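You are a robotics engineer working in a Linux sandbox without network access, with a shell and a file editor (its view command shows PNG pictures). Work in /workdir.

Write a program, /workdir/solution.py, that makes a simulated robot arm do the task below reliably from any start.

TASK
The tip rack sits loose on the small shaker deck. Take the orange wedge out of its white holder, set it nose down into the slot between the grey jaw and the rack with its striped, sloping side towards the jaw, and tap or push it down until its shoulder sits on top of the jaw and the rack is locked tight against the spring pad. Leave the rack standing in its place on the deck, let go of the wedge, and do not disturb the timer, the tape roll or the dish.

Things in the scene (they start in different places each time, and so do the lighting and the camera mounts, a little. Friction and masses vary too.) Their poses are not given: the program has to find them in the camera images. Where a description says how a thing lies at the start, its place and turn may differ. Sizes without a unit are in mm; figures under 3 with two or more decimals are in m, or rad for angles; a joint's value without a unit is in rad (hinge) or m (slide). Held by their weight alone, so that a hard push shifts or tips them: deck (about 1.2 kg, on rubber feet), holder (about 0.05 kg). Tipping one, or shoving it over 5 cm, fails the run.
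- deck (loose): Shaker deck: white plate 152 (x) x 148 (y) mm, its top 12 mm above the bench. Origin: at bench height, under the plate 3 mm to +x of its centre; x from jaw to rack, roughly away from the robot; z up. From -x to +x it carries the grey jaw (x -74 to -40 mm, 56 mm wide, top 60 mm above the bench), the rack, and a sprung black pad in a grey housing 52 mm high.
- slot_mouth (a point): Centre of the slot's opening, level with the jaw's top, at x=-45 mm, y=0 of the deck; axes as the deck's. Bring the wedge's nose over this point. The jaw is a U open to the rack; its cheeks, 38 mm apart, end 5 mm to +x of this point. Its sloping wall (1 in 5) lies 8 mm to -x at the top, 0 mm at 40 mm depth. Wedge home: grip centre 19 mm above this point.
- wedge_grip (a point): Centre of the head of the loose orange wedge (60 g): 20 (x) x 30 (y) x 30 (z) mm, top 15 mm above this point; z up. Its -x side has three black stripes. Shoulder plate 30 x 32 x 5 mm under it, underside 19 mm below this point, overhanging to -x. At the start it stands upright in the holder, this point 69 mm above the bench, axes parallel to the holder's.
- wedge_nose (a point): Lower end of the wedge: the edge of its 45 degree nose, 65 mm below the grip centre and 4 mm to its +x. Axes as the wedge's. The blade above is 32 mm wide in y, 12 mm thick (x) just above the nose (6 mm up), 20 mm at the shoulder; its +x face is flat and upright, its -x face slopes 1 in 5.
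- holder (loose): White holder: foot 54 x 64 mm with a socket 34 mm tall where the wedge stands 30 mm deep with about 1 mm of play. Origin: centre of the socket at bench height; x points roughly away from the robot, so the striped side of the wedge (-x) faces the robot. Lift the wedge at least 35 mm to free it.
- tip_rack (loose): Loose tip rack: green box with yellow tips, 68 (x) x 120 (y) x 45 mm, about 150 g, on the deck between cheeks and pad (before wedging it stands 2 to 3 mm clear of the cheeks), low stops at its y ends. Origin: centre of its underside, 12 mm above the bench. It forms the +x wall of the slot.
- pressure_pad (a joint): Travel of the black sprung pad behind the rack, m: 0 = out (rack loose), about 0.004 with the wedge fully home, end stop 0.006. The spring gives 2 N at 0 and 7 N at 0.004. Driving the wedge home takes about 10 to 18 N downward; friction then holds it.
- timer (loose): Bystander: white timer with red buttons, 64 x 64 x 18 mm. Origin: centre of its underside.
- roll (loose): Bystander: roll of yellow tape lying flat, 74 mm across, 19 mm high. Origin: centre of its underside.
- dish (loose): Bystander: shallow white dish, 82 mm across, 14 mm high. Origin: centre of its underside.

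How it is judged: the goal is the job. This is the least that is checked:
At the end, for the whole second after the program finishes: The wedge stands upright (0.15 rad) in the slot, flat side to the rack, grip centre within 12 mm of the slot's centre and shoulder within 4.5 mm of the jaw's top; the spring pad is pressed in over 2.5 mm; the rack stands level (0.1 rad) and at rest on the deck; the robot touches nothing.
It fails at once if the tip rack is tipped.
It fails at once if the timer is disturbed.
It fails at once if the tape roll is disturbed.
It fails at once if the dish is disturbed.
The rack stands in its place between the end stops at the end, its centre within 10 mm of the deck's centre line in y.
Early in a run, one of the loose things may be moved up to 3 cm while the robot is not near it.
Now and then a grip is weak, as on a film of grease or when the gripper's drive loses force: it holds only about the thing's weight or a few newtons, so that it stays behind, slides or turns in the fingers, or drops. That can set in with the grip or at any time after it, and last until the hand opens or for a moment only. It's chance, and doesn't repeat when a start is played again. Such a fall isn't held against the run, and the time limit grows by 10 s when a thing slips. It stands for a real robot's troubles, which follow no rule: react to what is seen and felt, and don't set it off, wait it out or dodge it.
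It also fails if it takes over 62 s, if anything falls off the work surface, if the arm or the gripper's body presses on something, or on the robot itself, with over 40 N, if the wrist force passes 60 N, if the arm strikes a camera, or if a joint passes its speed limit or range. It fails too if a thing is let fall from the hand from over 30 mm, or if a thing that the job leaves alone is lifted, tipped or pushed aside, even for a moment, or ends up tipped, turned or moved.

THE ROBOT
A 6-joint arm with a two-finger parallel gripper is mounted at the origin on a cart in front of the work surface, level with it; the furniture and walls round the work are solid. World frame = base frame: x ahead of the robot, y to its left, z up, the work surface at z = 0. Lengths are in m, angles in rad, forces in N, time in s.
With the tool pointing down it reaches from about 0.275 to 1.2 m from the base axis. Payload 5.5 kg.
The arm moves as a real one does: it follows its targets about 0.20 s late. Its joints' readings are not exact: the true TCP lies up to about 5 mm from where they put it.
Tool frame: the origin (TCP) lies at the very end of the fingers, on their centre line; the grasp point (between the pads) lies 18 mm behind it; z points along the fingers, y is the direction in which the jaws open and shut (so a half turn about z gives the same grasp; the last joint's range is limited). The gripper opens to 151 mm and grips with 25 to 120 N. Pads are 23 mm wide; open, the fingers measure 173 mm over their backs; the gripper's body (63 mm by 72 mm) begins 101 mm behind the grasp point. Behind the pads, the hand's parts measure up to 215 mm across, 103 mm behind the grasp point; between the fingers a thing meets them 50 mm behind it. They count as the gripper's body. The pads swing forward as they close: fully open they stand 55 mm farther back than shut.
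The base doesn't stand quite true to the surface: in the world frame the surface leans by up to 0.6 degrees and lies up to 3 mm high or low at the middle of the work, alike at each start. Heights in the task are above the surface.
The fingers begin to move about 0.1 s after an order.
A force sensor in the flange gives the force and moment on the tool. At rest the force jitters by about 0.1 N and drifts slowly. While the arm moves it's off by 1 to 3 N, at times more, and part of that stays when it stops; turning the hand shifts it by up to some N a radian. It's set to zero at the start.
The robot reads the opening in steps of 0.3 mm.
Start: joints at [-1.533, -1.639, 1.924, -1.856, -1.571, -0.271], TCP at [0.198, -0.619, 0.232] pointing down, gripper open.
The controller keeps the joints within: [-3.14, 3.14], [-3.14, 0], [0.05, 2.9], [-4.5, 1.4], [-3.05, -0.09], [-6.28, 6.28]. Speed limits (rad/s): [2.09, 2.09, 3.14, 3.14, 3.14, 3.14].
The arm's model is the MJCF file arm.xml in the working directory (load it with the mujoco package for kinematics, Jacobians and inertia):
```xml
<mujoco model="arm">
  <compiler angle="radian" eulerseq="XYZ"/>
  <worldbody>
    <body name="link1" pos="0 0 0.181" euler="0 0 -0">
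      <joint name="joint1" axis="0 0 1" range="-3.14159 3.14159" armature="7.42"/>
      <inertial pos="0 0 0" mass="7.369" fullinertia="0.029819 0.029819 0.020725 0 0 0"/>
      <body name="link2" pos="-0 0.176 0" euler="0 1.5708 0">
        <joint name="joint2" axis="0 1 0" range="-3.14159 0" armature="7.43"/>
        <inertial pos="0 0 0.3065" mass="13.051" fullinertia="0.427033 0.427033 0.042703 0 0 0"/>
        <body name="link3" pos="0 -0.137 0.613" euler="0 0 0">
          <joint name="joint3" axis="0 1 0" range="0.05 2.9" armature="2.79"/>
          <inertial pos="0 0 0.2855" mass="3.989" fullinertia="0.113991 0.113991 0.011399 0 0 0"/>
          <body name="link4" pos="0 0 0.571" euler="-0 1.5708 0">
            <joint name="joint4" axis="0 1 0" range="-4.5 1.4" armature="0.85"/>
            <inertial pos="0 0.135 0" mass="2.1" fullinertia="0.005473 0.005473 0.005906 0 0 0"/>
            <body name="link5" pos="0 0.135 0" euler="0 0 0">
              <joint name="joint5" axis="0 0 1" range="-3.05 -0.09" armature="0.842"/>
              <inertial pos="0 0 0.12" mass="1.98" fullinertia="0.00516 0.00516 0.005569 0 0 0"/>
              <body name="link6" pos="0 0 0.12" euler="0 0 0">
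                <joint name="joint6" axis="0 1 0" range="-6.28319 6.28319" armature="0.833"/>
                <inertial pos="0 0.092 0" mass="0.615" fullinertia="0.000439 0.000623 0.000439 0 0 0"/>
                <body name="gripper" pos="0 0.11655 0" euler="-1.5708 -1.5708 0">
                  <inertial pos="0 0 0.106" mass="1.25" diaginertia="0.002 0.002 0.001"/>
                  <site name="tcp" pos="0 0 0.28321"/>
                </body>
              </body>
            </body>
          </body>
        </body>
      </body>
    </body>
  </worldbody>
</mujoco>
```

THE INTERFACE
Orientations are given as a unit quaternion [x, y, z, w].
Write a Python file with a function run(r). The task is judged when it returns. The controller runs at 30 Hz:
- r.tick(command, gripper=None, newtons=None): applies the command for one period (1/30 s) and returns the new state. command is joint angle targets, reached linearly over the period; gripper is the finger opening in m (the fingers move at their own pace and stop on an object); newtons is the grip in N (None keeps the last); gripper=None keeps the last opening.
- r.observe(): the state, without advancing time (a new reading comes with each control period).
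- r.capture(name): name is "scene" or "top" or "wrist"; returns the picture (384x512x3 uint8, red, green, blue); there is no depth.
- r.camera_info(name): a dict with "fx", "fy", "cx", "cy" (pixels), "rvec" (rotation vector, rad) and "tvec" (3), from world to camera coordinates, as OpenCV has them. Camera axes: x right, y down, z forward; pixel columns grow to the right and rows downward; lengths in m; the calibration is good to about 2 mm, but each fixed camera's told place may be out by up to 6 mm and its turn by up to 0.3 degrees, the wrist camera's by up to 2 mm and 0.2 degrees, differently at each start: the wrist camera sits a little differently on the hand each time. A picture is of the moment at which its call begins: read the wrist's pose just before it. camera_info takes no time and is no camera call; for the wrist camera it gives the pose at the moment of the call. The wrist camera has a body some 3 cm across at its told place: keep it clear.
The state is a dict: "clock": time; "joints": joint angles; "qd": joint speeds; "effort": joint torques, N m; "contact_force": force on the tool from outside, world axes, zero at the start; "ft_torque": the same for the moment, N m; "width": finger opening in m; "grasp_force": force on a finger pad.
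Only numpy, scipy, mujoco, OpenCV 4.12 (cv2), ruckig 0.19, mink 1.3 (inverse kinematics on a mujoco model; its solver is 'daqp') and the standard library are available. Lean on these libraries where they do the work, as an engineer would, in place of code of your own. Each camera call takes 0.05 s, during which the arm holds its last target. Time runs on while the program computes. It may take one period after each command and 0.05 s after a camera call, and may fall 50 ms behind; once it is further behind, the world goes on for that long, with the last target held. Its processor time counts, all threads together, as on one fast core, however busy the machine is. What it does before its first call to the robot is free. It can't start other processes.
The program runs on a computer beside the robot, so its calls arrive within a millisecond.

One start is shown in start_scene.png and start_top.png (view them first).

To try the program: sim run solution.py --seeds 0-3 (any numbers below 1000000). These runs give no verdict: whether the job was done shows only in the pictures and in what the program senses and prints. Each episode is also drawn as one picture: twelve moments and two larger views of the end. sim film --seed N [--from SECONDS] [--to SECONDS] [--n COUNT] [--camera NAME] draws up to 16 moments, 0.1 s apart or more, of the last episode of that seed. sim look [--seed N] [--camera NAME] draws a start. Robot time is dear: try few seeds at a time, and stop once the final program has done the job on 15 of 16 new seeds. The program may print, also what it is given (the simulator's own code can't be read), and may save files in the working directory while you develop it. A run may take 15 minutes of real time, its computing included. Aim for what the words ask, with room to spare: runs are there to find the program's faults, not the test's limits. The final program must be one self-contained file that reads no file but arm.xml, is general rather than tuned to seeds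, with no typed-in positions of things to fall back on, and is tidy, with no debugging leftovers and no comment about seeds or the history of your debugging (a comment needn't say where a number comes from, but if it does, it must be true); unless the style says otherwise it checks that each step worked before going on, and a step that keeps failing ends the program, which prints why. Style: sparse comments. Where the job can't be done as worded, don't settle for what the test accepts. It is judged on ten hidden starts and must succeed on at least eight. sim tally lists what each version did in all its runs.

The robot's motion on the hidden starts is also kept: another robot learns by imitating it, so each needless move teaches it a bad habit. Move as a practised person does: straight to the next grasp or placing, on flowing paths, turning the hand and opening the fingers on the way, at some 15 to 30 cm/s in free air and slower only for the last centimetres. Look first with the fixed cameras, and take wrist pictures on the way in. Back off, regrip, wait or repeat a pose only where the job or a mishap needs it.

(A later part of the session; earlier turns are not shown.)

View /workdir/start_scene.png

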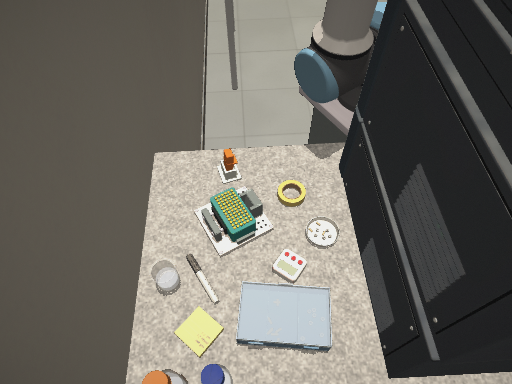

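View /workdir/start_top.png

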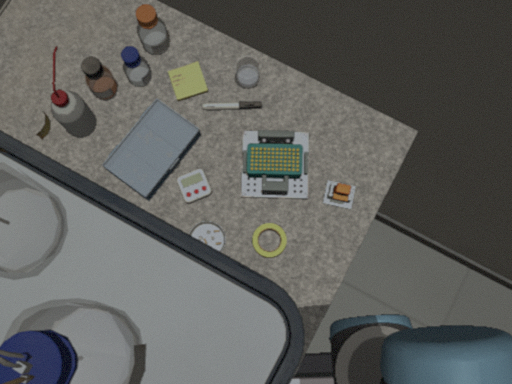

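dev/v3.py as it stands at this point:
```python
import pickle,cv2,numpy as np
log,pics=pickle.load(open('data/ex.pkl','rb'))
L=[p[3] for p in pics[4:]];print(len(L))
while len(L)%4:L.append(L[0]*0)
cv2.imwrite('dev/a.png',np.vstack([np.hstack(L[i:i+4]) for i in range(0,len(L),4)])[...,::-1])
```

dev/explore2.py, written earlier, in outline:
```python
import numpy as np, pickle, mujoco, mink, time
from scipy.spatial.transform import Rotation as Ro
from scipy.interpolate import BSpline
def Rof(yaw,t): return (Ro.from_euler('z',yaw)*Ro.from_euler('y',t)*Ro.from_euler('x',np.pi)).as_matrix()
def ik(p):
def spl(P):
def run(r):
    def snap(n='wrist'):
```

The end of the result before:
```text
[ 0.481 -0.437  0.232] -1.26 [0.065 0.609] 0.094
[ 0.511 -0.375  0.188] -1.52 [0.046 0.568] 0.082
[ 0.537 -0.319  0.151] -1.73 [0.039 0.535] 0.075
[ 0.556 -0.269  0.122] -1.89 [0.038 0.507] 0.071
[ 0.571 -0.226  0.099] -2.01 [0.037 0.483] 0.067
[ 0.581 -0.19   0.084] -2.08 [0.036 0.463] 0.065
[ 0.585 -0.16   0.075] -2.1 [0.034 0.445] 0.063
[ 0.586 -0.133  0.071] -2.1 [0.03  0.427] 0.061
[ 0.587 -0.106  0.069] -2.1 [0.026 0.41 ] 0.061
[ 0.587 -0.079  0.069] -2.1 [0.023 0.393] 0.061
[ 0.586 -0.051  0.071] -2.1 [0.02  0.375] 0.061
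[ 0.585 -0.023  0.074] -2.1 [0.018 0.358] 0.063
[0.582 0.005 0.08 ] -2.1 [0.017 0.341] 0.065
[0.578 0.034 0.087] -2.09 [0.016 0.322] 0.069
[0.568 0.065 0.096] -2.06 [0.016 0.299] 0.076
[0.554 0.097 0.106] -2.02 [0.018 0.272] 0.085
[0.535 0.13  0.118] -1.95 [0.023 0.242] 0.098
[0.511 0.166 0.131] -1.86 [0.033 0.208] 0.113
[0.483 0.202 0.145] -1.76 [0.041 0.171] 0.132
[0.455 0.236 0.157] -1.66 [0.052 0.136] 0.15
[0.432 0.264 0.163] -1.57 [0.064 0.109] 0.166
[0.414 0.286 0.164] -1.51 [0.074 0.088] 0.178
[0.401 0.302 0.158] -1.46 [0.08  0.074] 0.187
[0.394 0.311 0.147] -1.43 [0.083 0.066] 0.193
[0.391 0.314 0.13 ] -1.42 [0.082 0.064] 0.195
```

```bash
cd /workdir; sim run dev/explore2.py --seeds 1; sed -i 's/pics\[4:\]/pics[2:]/' dev/v3.py; python dev/v3.py
```

View /workdir/dev/a.png

```text
seed 1: ran (12.0 s)
  peaks (forces smoothed over 0.04 s; joint_speed as a share of its limit): {'wrist_N': 6.21, 'joint_speed': 0.44}
seed 1 drawn, picture: /workdir/pics/film_14_1.png
1 run
14
```

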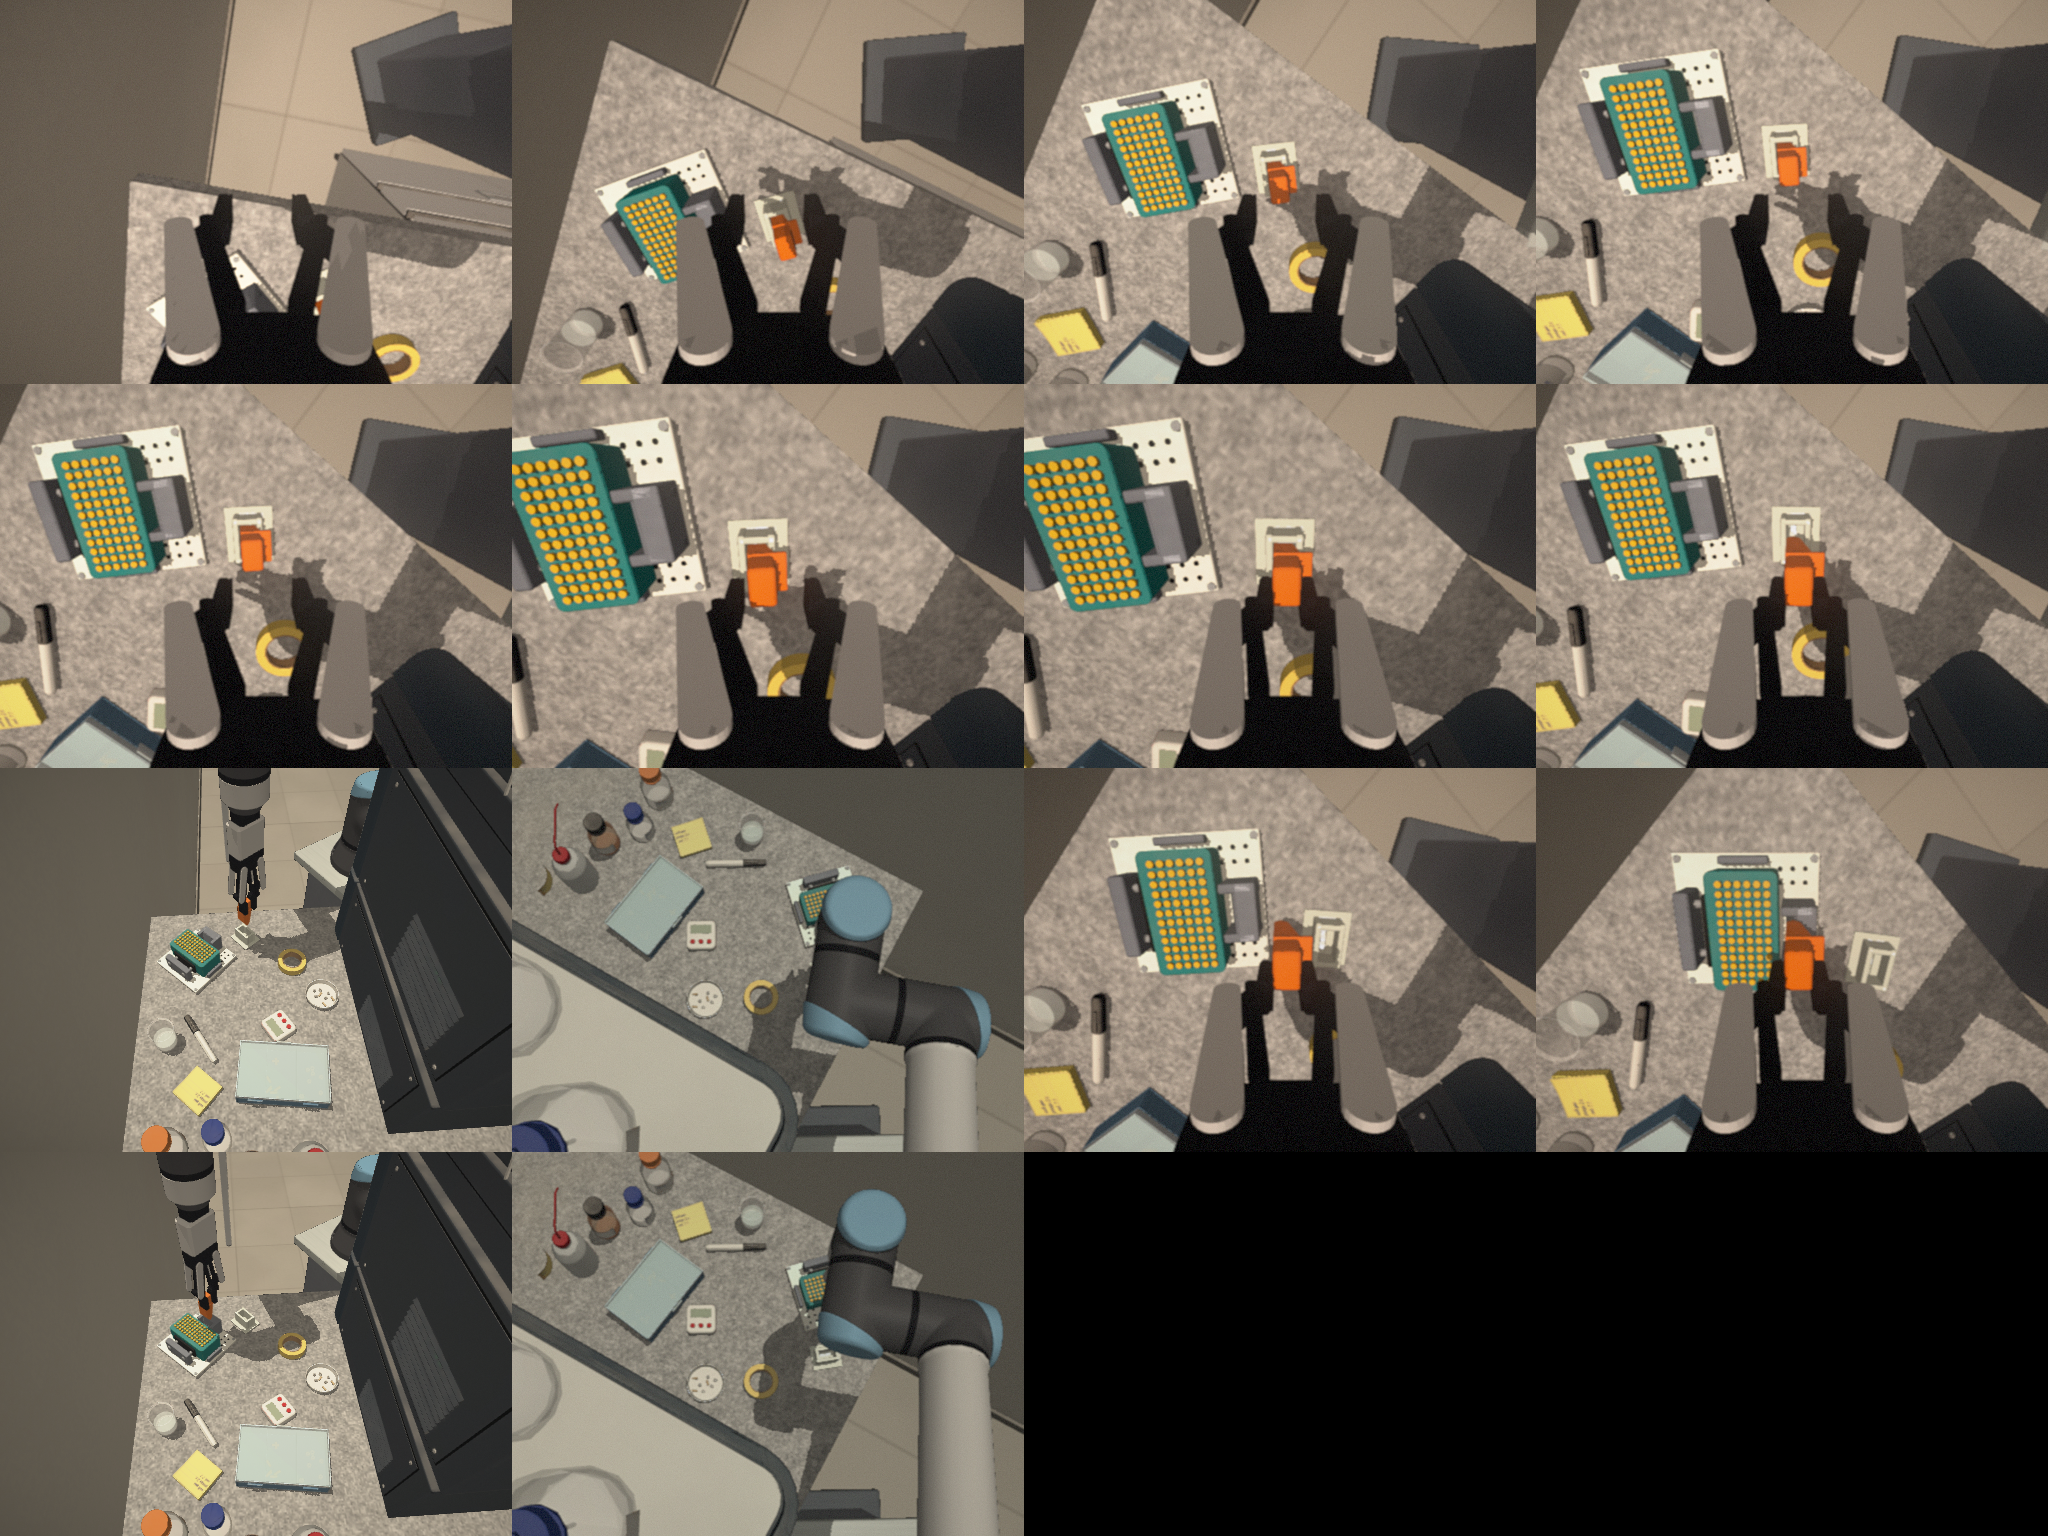

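```bash
cd /workdir; cp data/ex.pkl data/ex1.pkl; cat > dev/v7.py <<'E'
import pickle,cv2,numpy as np,sys
sys.path.insert(0,'dev');import explore2 as e
log,pics=pickle.load(open('data/ex.pkl','rb'))
z=lambda i,x,y,w,k:cv2.resize(pics[i][3][y:y+w,x:x+w],(660,660),interpolation=cv2.INTER_CUBIC)
cv2.imwrite('dev/a.png',np.vstack([np.hstack([z(6,20,20,220,3),z(12,60,40,220,3),z(13,120,60,220,3)]),np.hstack([z(6,195,105,110,3),z(7,200,125,110,3),z(13,210,125,110,3)])])[...,::-1])
for i,(c,q,s) in enumerate(log):
    if i%4==0:
        e.cfg.update(s['joints']);p=e.cfg.data.site_xpos[0]
        print(round(s['clock'],2),(c[:3]*1000).round(1),(p*1000).round(1),s['contact_force'].round(1),round(s['width'],4),round(s['grasp_force'],1))
E
python dev/v7.py
```

View /workdir/dev/a.png

```text
0.13 [ 197.9 -619.1  231.8] [ 197.6 -619.3  232. ] [ 0.   0.  -0.2] 0.1507 0.0
0.27 [ 205.  -614.4  226.3] [ 198.1 -619.   231.7] [-0.4 -0.1  0.1] 0.1447 0.0
0.4 [ 220.7 -603.9  214.3] [ 202.9 -615.9  228. ] [-0.7 -0.8  1.6] 0.1269 0.0
0.53 [ 243.4 -588.5  197.1] [ 215.2 -607.9  218.6] [-2.9  0.9  1.6] 0.1032 0.0
0.67 [ 271.4 -568.9  176.1] [ 234.7 -595.   203.9] [-2.4 -0.7 -1.2] 0.0778 0.0
0.8 [ 302.7 -546.2  153.2] [ 260.2 -577.6  184.9] [-2.1 -2.   0.5] 0.0565 0.0
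0.93 [ 335.  -521.3  130.2] [ 289.7 -556.7  163.1] [-3.5 -1.  -0.5] 0.045 0.0
1.07 [ 366.2 -495.4  108.9] [ 321.3 -533.1  140.4] [-4.3 -1.5  0.3] 0.045 0.0
1.2 [ 394.2 -469.3   91.3] [ 352.6 -507.8  118.8] [-2.8 -1.  -1.2] 0.045 0.0
1.33 [ 417.1 -444.1   78.9] [ 381.6 -481.8   99.8] [-1.7 -0.9  0.7] 0.045 0.0
1.47 [ 433.8 -420.1   72.8] [ 406.3 -456.1   85.4] [-2.4  0.5 -1.9] 0.045 0.0
1.6 [ 449.6 -394.8   69.5] [ 425.7 -431.4   76.6] [-4.7  0.9 -1.9] 0.045 0.0
1.73 [ 465.3 -367.9   68.6] [ 442.5 -406.3   71.6] [-4.  -0.4 -1. ] 0.045 0.0
1.87 [ 480.8 -339.5   70.3] [ 458.5 -380.    69.5] [-4.5 -0.5  3. ] 0.045 0.0
2.0 [ 496.  -309.9   74.8] [ 474.2 -352.3   70.1] [-3.8 -0.9 -1. ] 0.045 0.0
2.13 [ 510.4 -279.    82.1] [ 489.5 -323.3   73.3] [-5.5  0.9 -0.8] 0.045 0.0
2.27 [ 521.2 -244.2   91.5] [ 504.2 -292.8   79.3] [-2.2 -1.3  0.7] 0.045 0.0
2.4 [ 527.2 -204.7  102.9] [ 516.4 -259.5   87.7] [-3.  -2.6  1.5] 0.045 0.0
2.53 [ 528.7 -161.   115.8] [ 524.5 -221.8   98.2] [-3.8  0.2  0.2] 0.045 0.0
2.67 [ 525.8 -114.   130.2] [ 528.2 -180.   110.4] [-2.7 -1.   2.1] 0.045 0.0
2.8 [519.1 -64.4 145.6] [ 527.6 -134.4  124.2] [-2.9 -2.1  2. ] 0.045 0.0
2.98 [511.9 -20.2 157.7] [521.6 -76.4 142. ] [-3.2 -1.5 -0.7] 0.045 0.0
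3.12 [506.3  13.7 163.4] [515.8 -38.  152.7] [-0.6 -1.5  0.8] 0.045 0.0
3.3 [502.3  38.4 164. ] [508.1   7.9 161.7] [-1.9  1.2 -0.3] 0.045 0.0
3.43 [499.5  55.4 160.6] [504.3  29.2 163.3] [-0.5 -0.7  1.1] 0.045 0.0
3.57 [497.7  66.2 154.7] [501.2  47.2 161.6] [-2.  -0.4 -1.3] 0.045 0.0
3.75 [496.7  72.4 147.5] [498.4  62.8 155.8] [0.7 0.  0.1] 0.045 0.0
3.88 [496.2  75.3 140.4] [497.3  69.4 150.2] [-0.7 -0.4  0.1] 0.045 0.0
4.07 [496.   76.4 134.5] [496.3  74.4 141.3] [-0.2  0.6 -0.1] 0.045 0.0
4.2 [496.   76.6 130.9] [496.1  75.8 136.7] [-0.7 -0.7  0.1] 0.045 0.0
4.33 [496.   76.6 130. ] [496.   76.4 132.7] [-0.7 -0.3  0.3] 0.045 0.0
4.47 [496.   76.6 130. ] [495.9  76.6 130.7] [-0.7 -0.2 -0.3] 0.045 0.0
4.6 [496.   76.6 130. ] [496.   76.6 130.2] [-0.3 -0.4 -0.2] 0.045 0.0
4.73 [496.   76.6 130. ] [496.   76.6 130. ] [-0.7 -0.5 -0. ] 0.045 0.0
4.92 [496.   76.6 129.1] [496.   76.6 130. ] [-0.4 -0.3 -0.2] 0.045 0.0
5.05 [496.   76.6 122.5] [496.1  76.6 129.2] [-1.1 -0.4  0.6] 0.045 0.0
5.18 [496.   76.6 111.3] [496.2  76.6 124.7] [-0.5 -0.1  1.4] 0.045 0.0
5.32 [496.   76.6  97.6] [496.2  76.6 115.6] [-1.1 -0.5  1.2] 0.045 0.0
5.45 [496.   76.6  83.3] [496.2  76.6 103.3] [-0.3 -0.4 -0.1] 0.045 0.0
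5.58 [496.   76.6  70.6] [496.2  76.6  89.6] [-0.2  0.1 -0. ] 0.045 0.0
5.72 [496.   76.6  61.5] [496.1  76.6  76.6] [-1.2 -0.2 -1.1] 0.045 0.0
5.85 [496.   76.6  58. ] [496.   76.6  66.2] [-0.7 -0.2 -0.5] 0.045 0.0
5.98 [496.   76.6  58. ] [495.9  76.6  60.5] [-1.7 -0.7 -0.4] 0.045 0.0
6.12 [496.   76.6  58. ] [495.9  76.6  58.6] [-0.6 -0.   0. ] 0.045 0.0
6.25 [496.   76.6  58. ] [496.   76.6  58.1] [-0.8  0.   0.3] 0.045 0.0
6.43 [496.   76.6  58. ] [496.   76.6  58. ] [-0.5  0.2  0.4] 0.045 0.0
6.57 [496.   76.6  58. ] [496.1  76.6  58. ] [0.1 0.3 0.9] 0.036 0.2
6.7 [496.   76.6  58. ] [496.6  76.6  58.4] [-1.2 -0.   6.4] 0.0183 39.2
6.83 [496.   76.6  58. ] [496.5  76.6  58.4] [-0.8  0.4  5.7] 0.0183 39.2
6.97 [496.   76.6  58. ] [496.3  76.5  58.3] [-0.9  0.   5. ] 0.018 42.6
7.1 [496.   76.6  58. ] [496.3  76.6  58.2] [-0.8 -0.3  2.8] 0.0186 29.5
7.23 [496.   76.6  58. ] [496.3  76.5  58.3] [-0.7 -0.3  3. ] 0.0186 29.2
7.42 [496.   76.6  58.9] [496.3  76.6  58.2] [-1.  -0.3  2.8] 0.0186 29.2
7.55 [496.   76.6  65. ] [495.9  76.6  58.8] [-0.9 -0.6 -1. ] 0.0186 28.8
7.68 [496.   76.6  75.4] [495.8  76.6  62.9] [-0.5 -1.4 -0.7] 0.0186 28.8
7.82 [496.   76.6  88.2] [495.9  76.6  71.3] [-1.5 -0.1  0.4] 0.0186 28.8
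7.95 [496.   76.6 101.4] [496.   76.6  82.7] [ 0.5 -0.1 -0.2] 0.0186 28.8
8.08 [496.   76.6 113.2] [496.1  76.6  95.4] [-1.  -0.1 -0.3] 0.0186 28.8
8.22 [496.   76.6 121.7] [496.1  76.6 107.6] [-0.4  0.6 -1.7] 0.0186 28.8
8.35 [496.   76.6 125. ] [496.2  76.6 117.3] [-1.1 -0.3 -0.4] 0.0186 28.8
8.48 [496.   76.6 125. ] [496.2  76.6 122.7] [-0.4 -0.  -0.8] 0.0186 28.8
8.62 [496.   76.6 125. ] [496.   76.6 124.4] [-0.7 -0.1 -0.7] 0.0186 28.8
8.75 [496.   76.6 125. ] [496.   76.6 124.8] [-0.5 -0.3 -0.6] 0.0186 28.8
9.03 [496.3  76.5 125. ] [496.   76.6 125. ] [-0.4 -0.5 -0.7] 0.0186 28.8
9.17 [503.3  74.8 125. ] [496.5  76.5 125. ] [-1.4 -0.4 -0.7] 0.0186 28.8
9.3 [517.2  71.3 125. ] [501.1  75.3 124.9] [-0.9  0.6 -0.4] 0.0186 28.8
9.43 [535.3  66.7 125. ] [512.   72.6 125. ] [-1.2  0.2 -0.1] 0.0186 28.8
9.57 [554.7  61.9 125. ] [527.8  68.6 125.1] [-0.7  0.5  0.3] 0.0186 28.8
9.7 [572.8  57.3 125. ] [546.2  64.  125.2] [ 0.1 -0.4  0.2] 0.0186 28.8
9.88 [586.7  53.8 125. ] [568.1  58.5 125.1] [-0.2 -0.3 -0.3] 0.0186 28.8
10.02 [593.7  52.1 125. ] [580.6  55.3 125.1] [ 0.2  0.6 -1. ] 0.0186 28.8
10.15 [594.  52. 125.] [589.5  53.1 125.1] [ 0.7 -0.3  0.4] 0.0186 28.8
10.28 [594.  52. 125.] [592.8  52.3 125. ] [ 0.5 -0.4 -0.7] 0.0186 28.8
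10.42 [594.  52. 125.] [593.6  52.1 124.9] [-0.   0.3 -0.7] 0.0186 28.8
10.55 [594.  52. 125.] [593.9  52.  125. ] [ 0.1  0.2 -0.4] 0.0186 28.8
```

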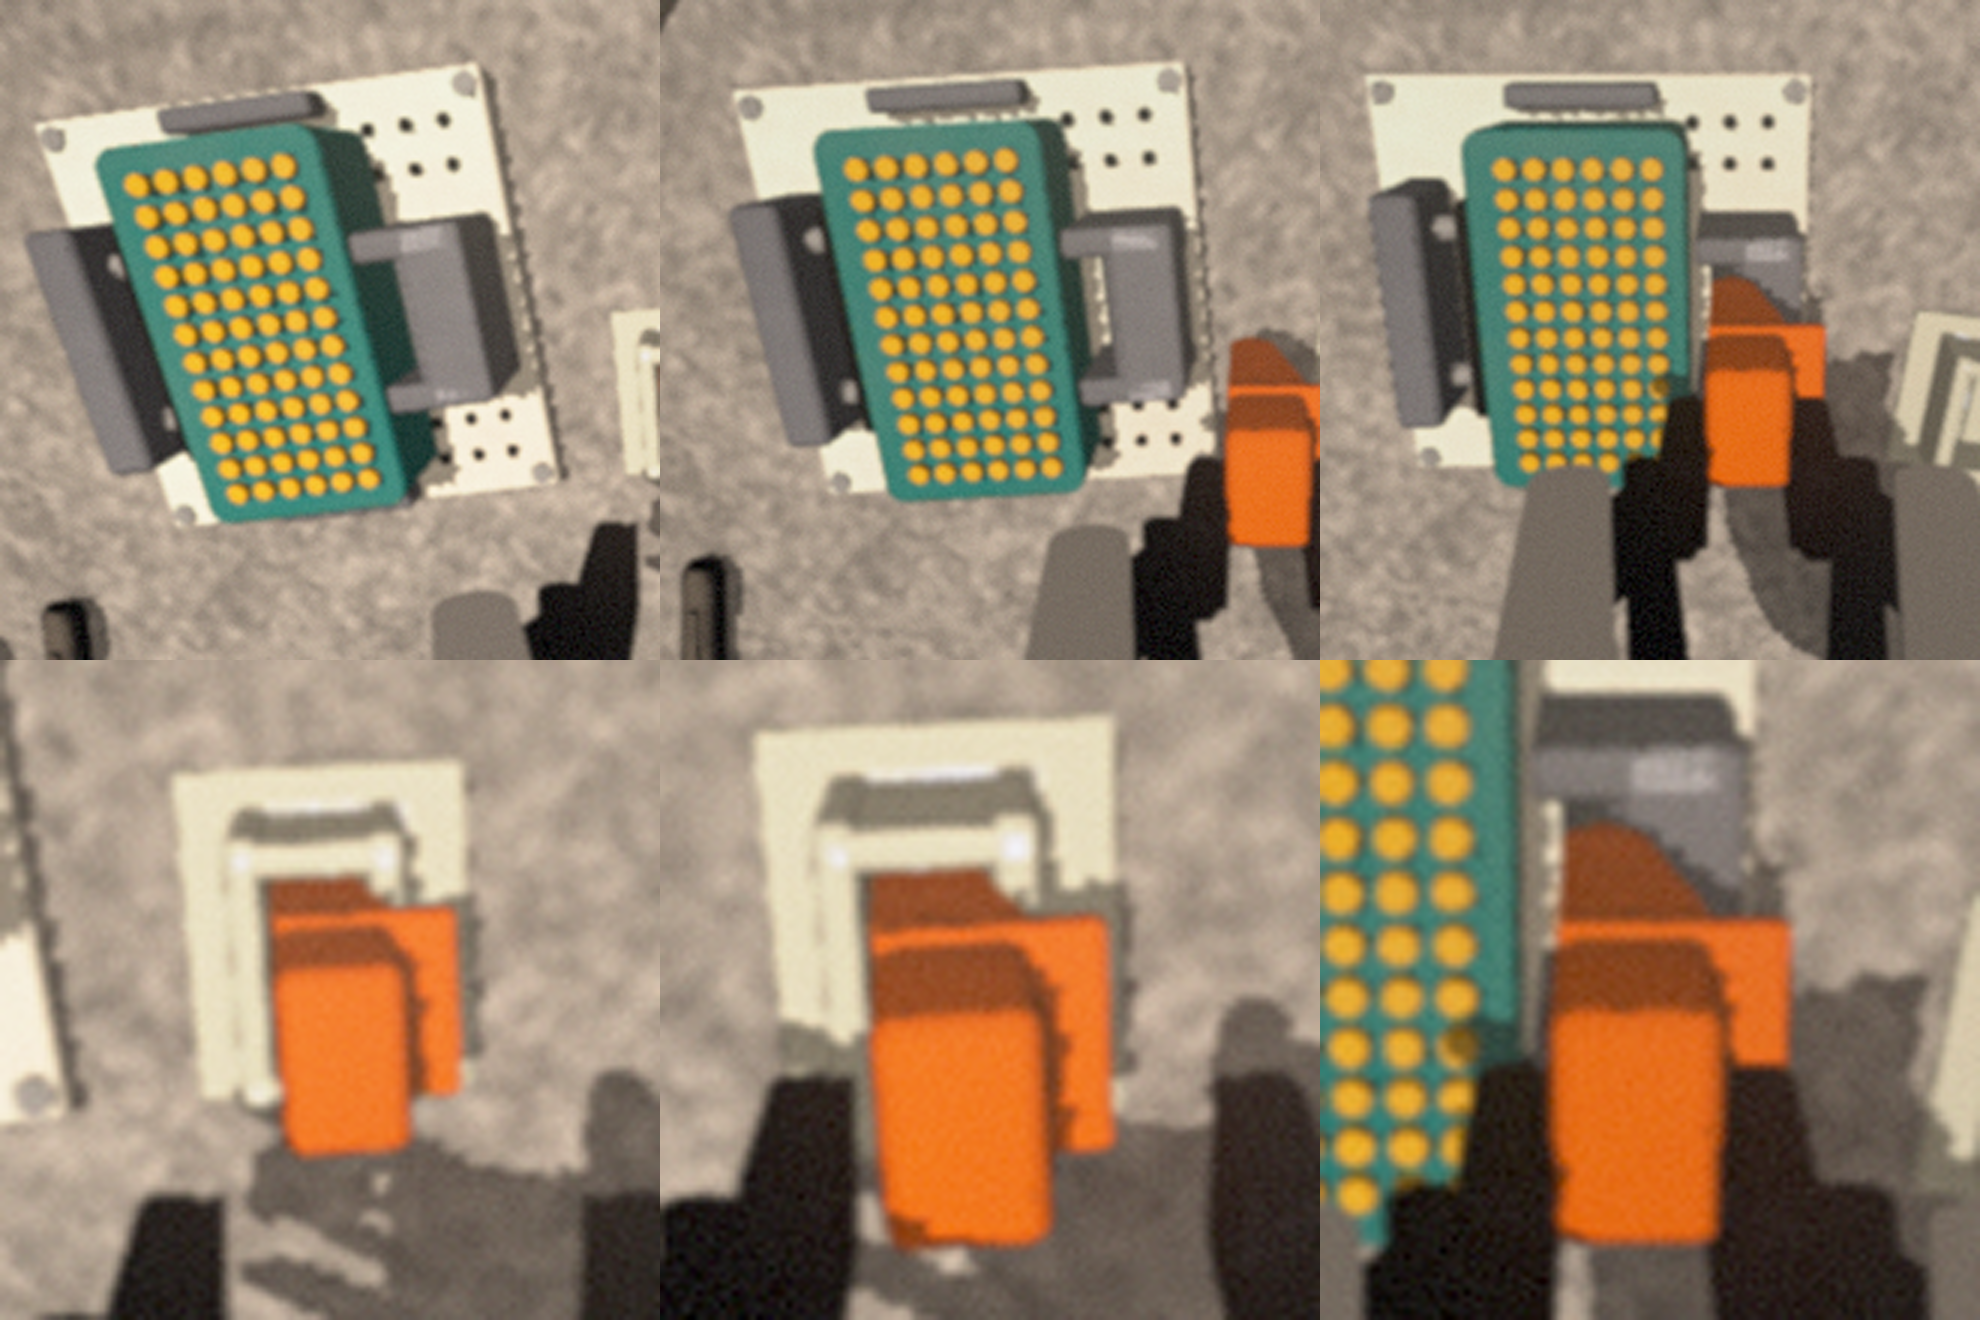

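```bash
cd /workdir; cat > dev/v8.py <<'E'
import pickle,cv2,numpy as np
from scipy.optimize import least_squares
from scipy.spatial import cKDTree
log,pics=pickle.load(open('data/ex1.pkl','rb'))
def P(ci):
    R=cv2.Rodrigues(ci['rvec'])[0];return np.array([[ci['fx'],0,ci['cx']],[0,ci['fy'],ci['cy']],[0,0,1]])@np.c_[R,ci['tvec']]
def pr(M,X): u=X@M[:,:3].T+M[:,3];return u[:,:2]/u[:,2:]
def Rz(a): return np.array([[np.cos(a),-np.sin(a),0],[np.sin(a),np.cos(a),0],[0,0,1]])
G=np.array([[(i-2.5)*.009,(j-5.5)*.009,0] for i in range(6) for j in range(12)])
out=[];obs=[]
for k in(4,5,6,9,12,13):
    _,s,ci,im=pics[k];M=P(ci);h=cv2.cvtColor(im.astype('f4')/255,cv2.COLOR_RGB2HSV)
    n,l,st,c=cv2.connectedComponentsWithStats(((h[...,0]>35)&(h[...,0]<70)&(h[...,1]>.5)).astype('u1'))
    c=c[(st[:,4]>8)&(st[:,4]<120)]
    x=np.array([.638,.064,.06,.27]);best=None
    for dx in np.arange(-.012,.013,.003):
      for dy in np.arange(-.012,.013,.003):
        d=np.minimum(cKDTree(c).query(pr(M,G@Rz(x[3]).T+x[:3]+[dx,dy,0]))[0],4).sum()
        if best is None or d<best[0]:best=(d,dx,dy)
    x[:2]+=best[1:]
    for it in range(3):
        d,i=cKDTree(c).query(pr(M,G@Rz(x[3]).T+x[:3]));ok=d<3
        r=least_squares(lambda x:(pr(M,G[ok]@Rz(x[3]).T+x[:3])-c[i[ok]]).ravel(),x);x=r.x
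    print(k,(x*1000).round(1),ok.sum(),r.fun.std().round(2),np.abs(s['qd']).max().round(2))
    if k in(6,12,13):
      row=[]
      for z in(.012,.06):
        zz=x[2]-.060+z;R=Rz(x[3]);sc=4000
        A=np.array([R[:,0]/sc,-R[:,1]/sc,np.r_[x[:2],zz]-R[:,0]*.08+R[:,1]*.08]).T
        o=cv2.warpPerspective(im,M@np.vstack([A,[0,0,1]]),(640,640),flags=cv2.INTER_CUBIC|cv2.WARP_INVERSE_MAP)
        for g in range(0,640,40):o[g,::4]=(255,0,0);o[::4,g]=(255,0,0)
        row.append(o)
      out.append(np.vstack(row))
cv2.imwrite('dev/a.png',np.hstack(out)[...,::-1])
E
python dev/v8.py
```

View /workdir/dev/a.png

```text
4 [639.2  55.7  57.7 225.1] 10 0.97 0.23
5 [639.4  55.9  55.7 274.4] 8 0.08 0.11
6 [639.5  55.9  56.  272.5] 8 0.07 0.0
9 [639.7  56.1  55.6 276.7] 5 0.07 0.0
12 [638.   55.7  55.9 273.5] 50 0.1 0.26
13 [645.3  58.1  55.9 272.6] 66 0.3 0.0
```

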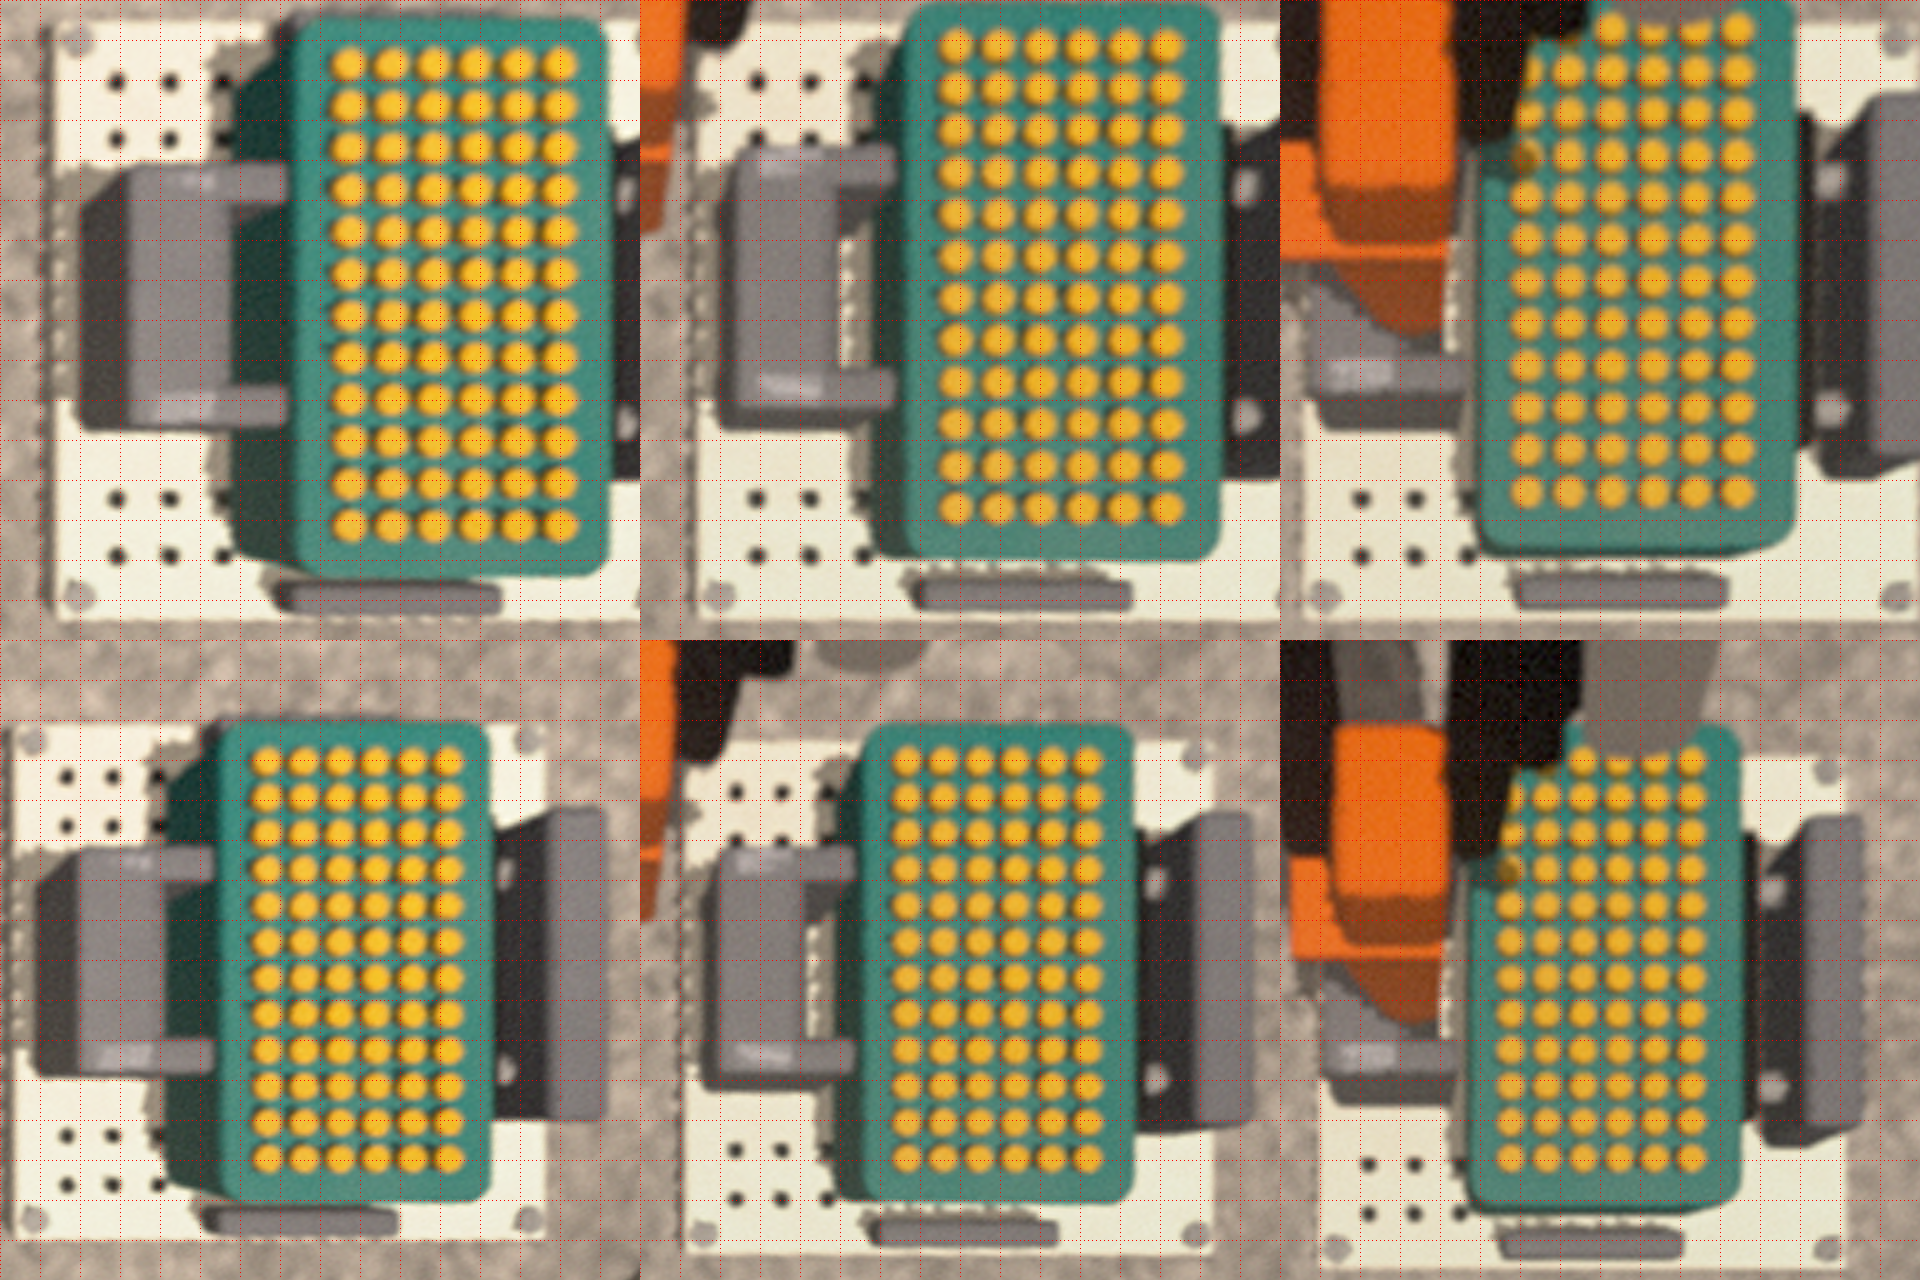

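```bash
cd /workdir; cat > dev/v9.py <<'E'
import pickle,cv2,numpy as np
from scipy.optimize import least_squares
from scipy.spatial import cKDTree
exec(open('dev/v8.py').read().split('out=[]')[0])
Hs=np.array([[x,y,0] for x in(-.0596,-.046) for y in(-.0585,-.0444,.0444,.0585)])
T=[];Hh=[]
for k in(4,5,6,7,9,12,13):
    _,s,ci,im=pics[k];M=P(ci);f=im.astype('f4')
    y=np.clip((f[...,0]-f[...,2])/(f.sum(2)+30),0,1);y=cv2.GaussianBlur(y,(0,0),1.2)
    g=cv2.GaussianBlur(f.mean(2),(0,0),1.)
    def peaks(y,thr):
        v,u=np.nonzero((y==cv2.dilate(y,np.ones((5,5))))&(y>thr));ok=(u>1)&(v>1)&(u<510)&(v<382);u=u[ok];v=v[ok]
        return np.c_[u+.5*(y[v,u-1]-y[v,u+1])/(y[v,u-1]+y[v,u+1]-2*y[v,u]),v+.5*(y[v-1,u]-y[v+1,u])/(y[v-1,u]+y[v+1,u]-2*y[v,u])]
    c=peaks(cv2.GaussianBlur(f[...,0]-f[...,2],(0,0),2.),60)
    x=np.array([.6452,.058,.063,.273])
    d,i=cKDTree(c).query(pr(M,G@Rz(x[3]).T+x[:3]));ok=d<3.5;T.append((M,G[ok],c[i[ok]]))
    c=peaks(1-g/cv2.medianBlur(g.astype('u1'),11),.25)
    d,i=cKDTree(c).query(pr(M,Hs@Rz(x[3]).T+[x[0],x[1],.01]));o2=d<4;Hh.append((M,np.nonzero(o2)[0],c[i[o2]]));print(k,ok.sum(),o2.sum())
r=least_squares(lambda x:np.concatenate([(pr(M,(g*[x[4],x[5],1])@Rz(x[3]).T+x[:3])-c).ravel() for M,g,c in T]),np.r_[x,1,1],loss='soft_l1',f_scale=.2);x=r.x
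print(x*1000,x[4:]*9,np.median(abs(r.fun)))
r=least_squares(lambda h:np.concatenate([(pr(M,np.c_[h[:16].reshape(8,2),np.full(8,h[16])][i]@Rz(x[3]).T+[x[0],x[1],0])-c).ravel() for M,i,c in Hh]),np.r_[Hs[:,:2].ravel(),.01],loss='soft_l1',f_scale=.2)
print((r.x*1000).round(1),np.median(abs(r.fun)));zh=r.x[16]
out=[]
for k in(6,12,13):
      _,s,ci,im=pics[k];M=P(ci);row=[]
      for z in(.012,.06):
        zz=zh-.012+z;R=Rz(x[3]);sc=4000
        A=np.array([R[:,0]/sc,-R[:,1]/sc,np.r_[x[:2],zz]-R[:,0]*.08+R[:,1]*.08]).T
        o=cv2.warpPerspective(im,M@np.vstack([A,[0,0,1]]),(640,640),flags=cv2.INTER_CUBIC|cv2.WARP_INVERSE_MAP)
        for g in range(0,640,40):o[g,::4]=(255,0,0);o[::4,g]=(255,0,0)
        row.append(o)
      out.append(np.vstack(row))
cv2.imwrite('dev/a.png',np.hstack(out)[...,::-1])
E
python dev/v9.py
```

View /workdir/dev/a.png

```text
4 72 8
5 72 8
6 72 8
7 71 8
9 72 8
12 72 8
13 68 4
[644.70797898  56.10914052  63.97631543 274.30319552 971.17936311
 973.30504773] [8.74061427 8.75974543] 0.1297401848575177
[-58.1 -57.3 -58.2 -43.4 -58.   44.6 -58.   58.4 -45.2 -57.3 -45.2 -43.3
 -45.1  44.4 -45.1  58.3  16. ] 0.10411449363570568
```

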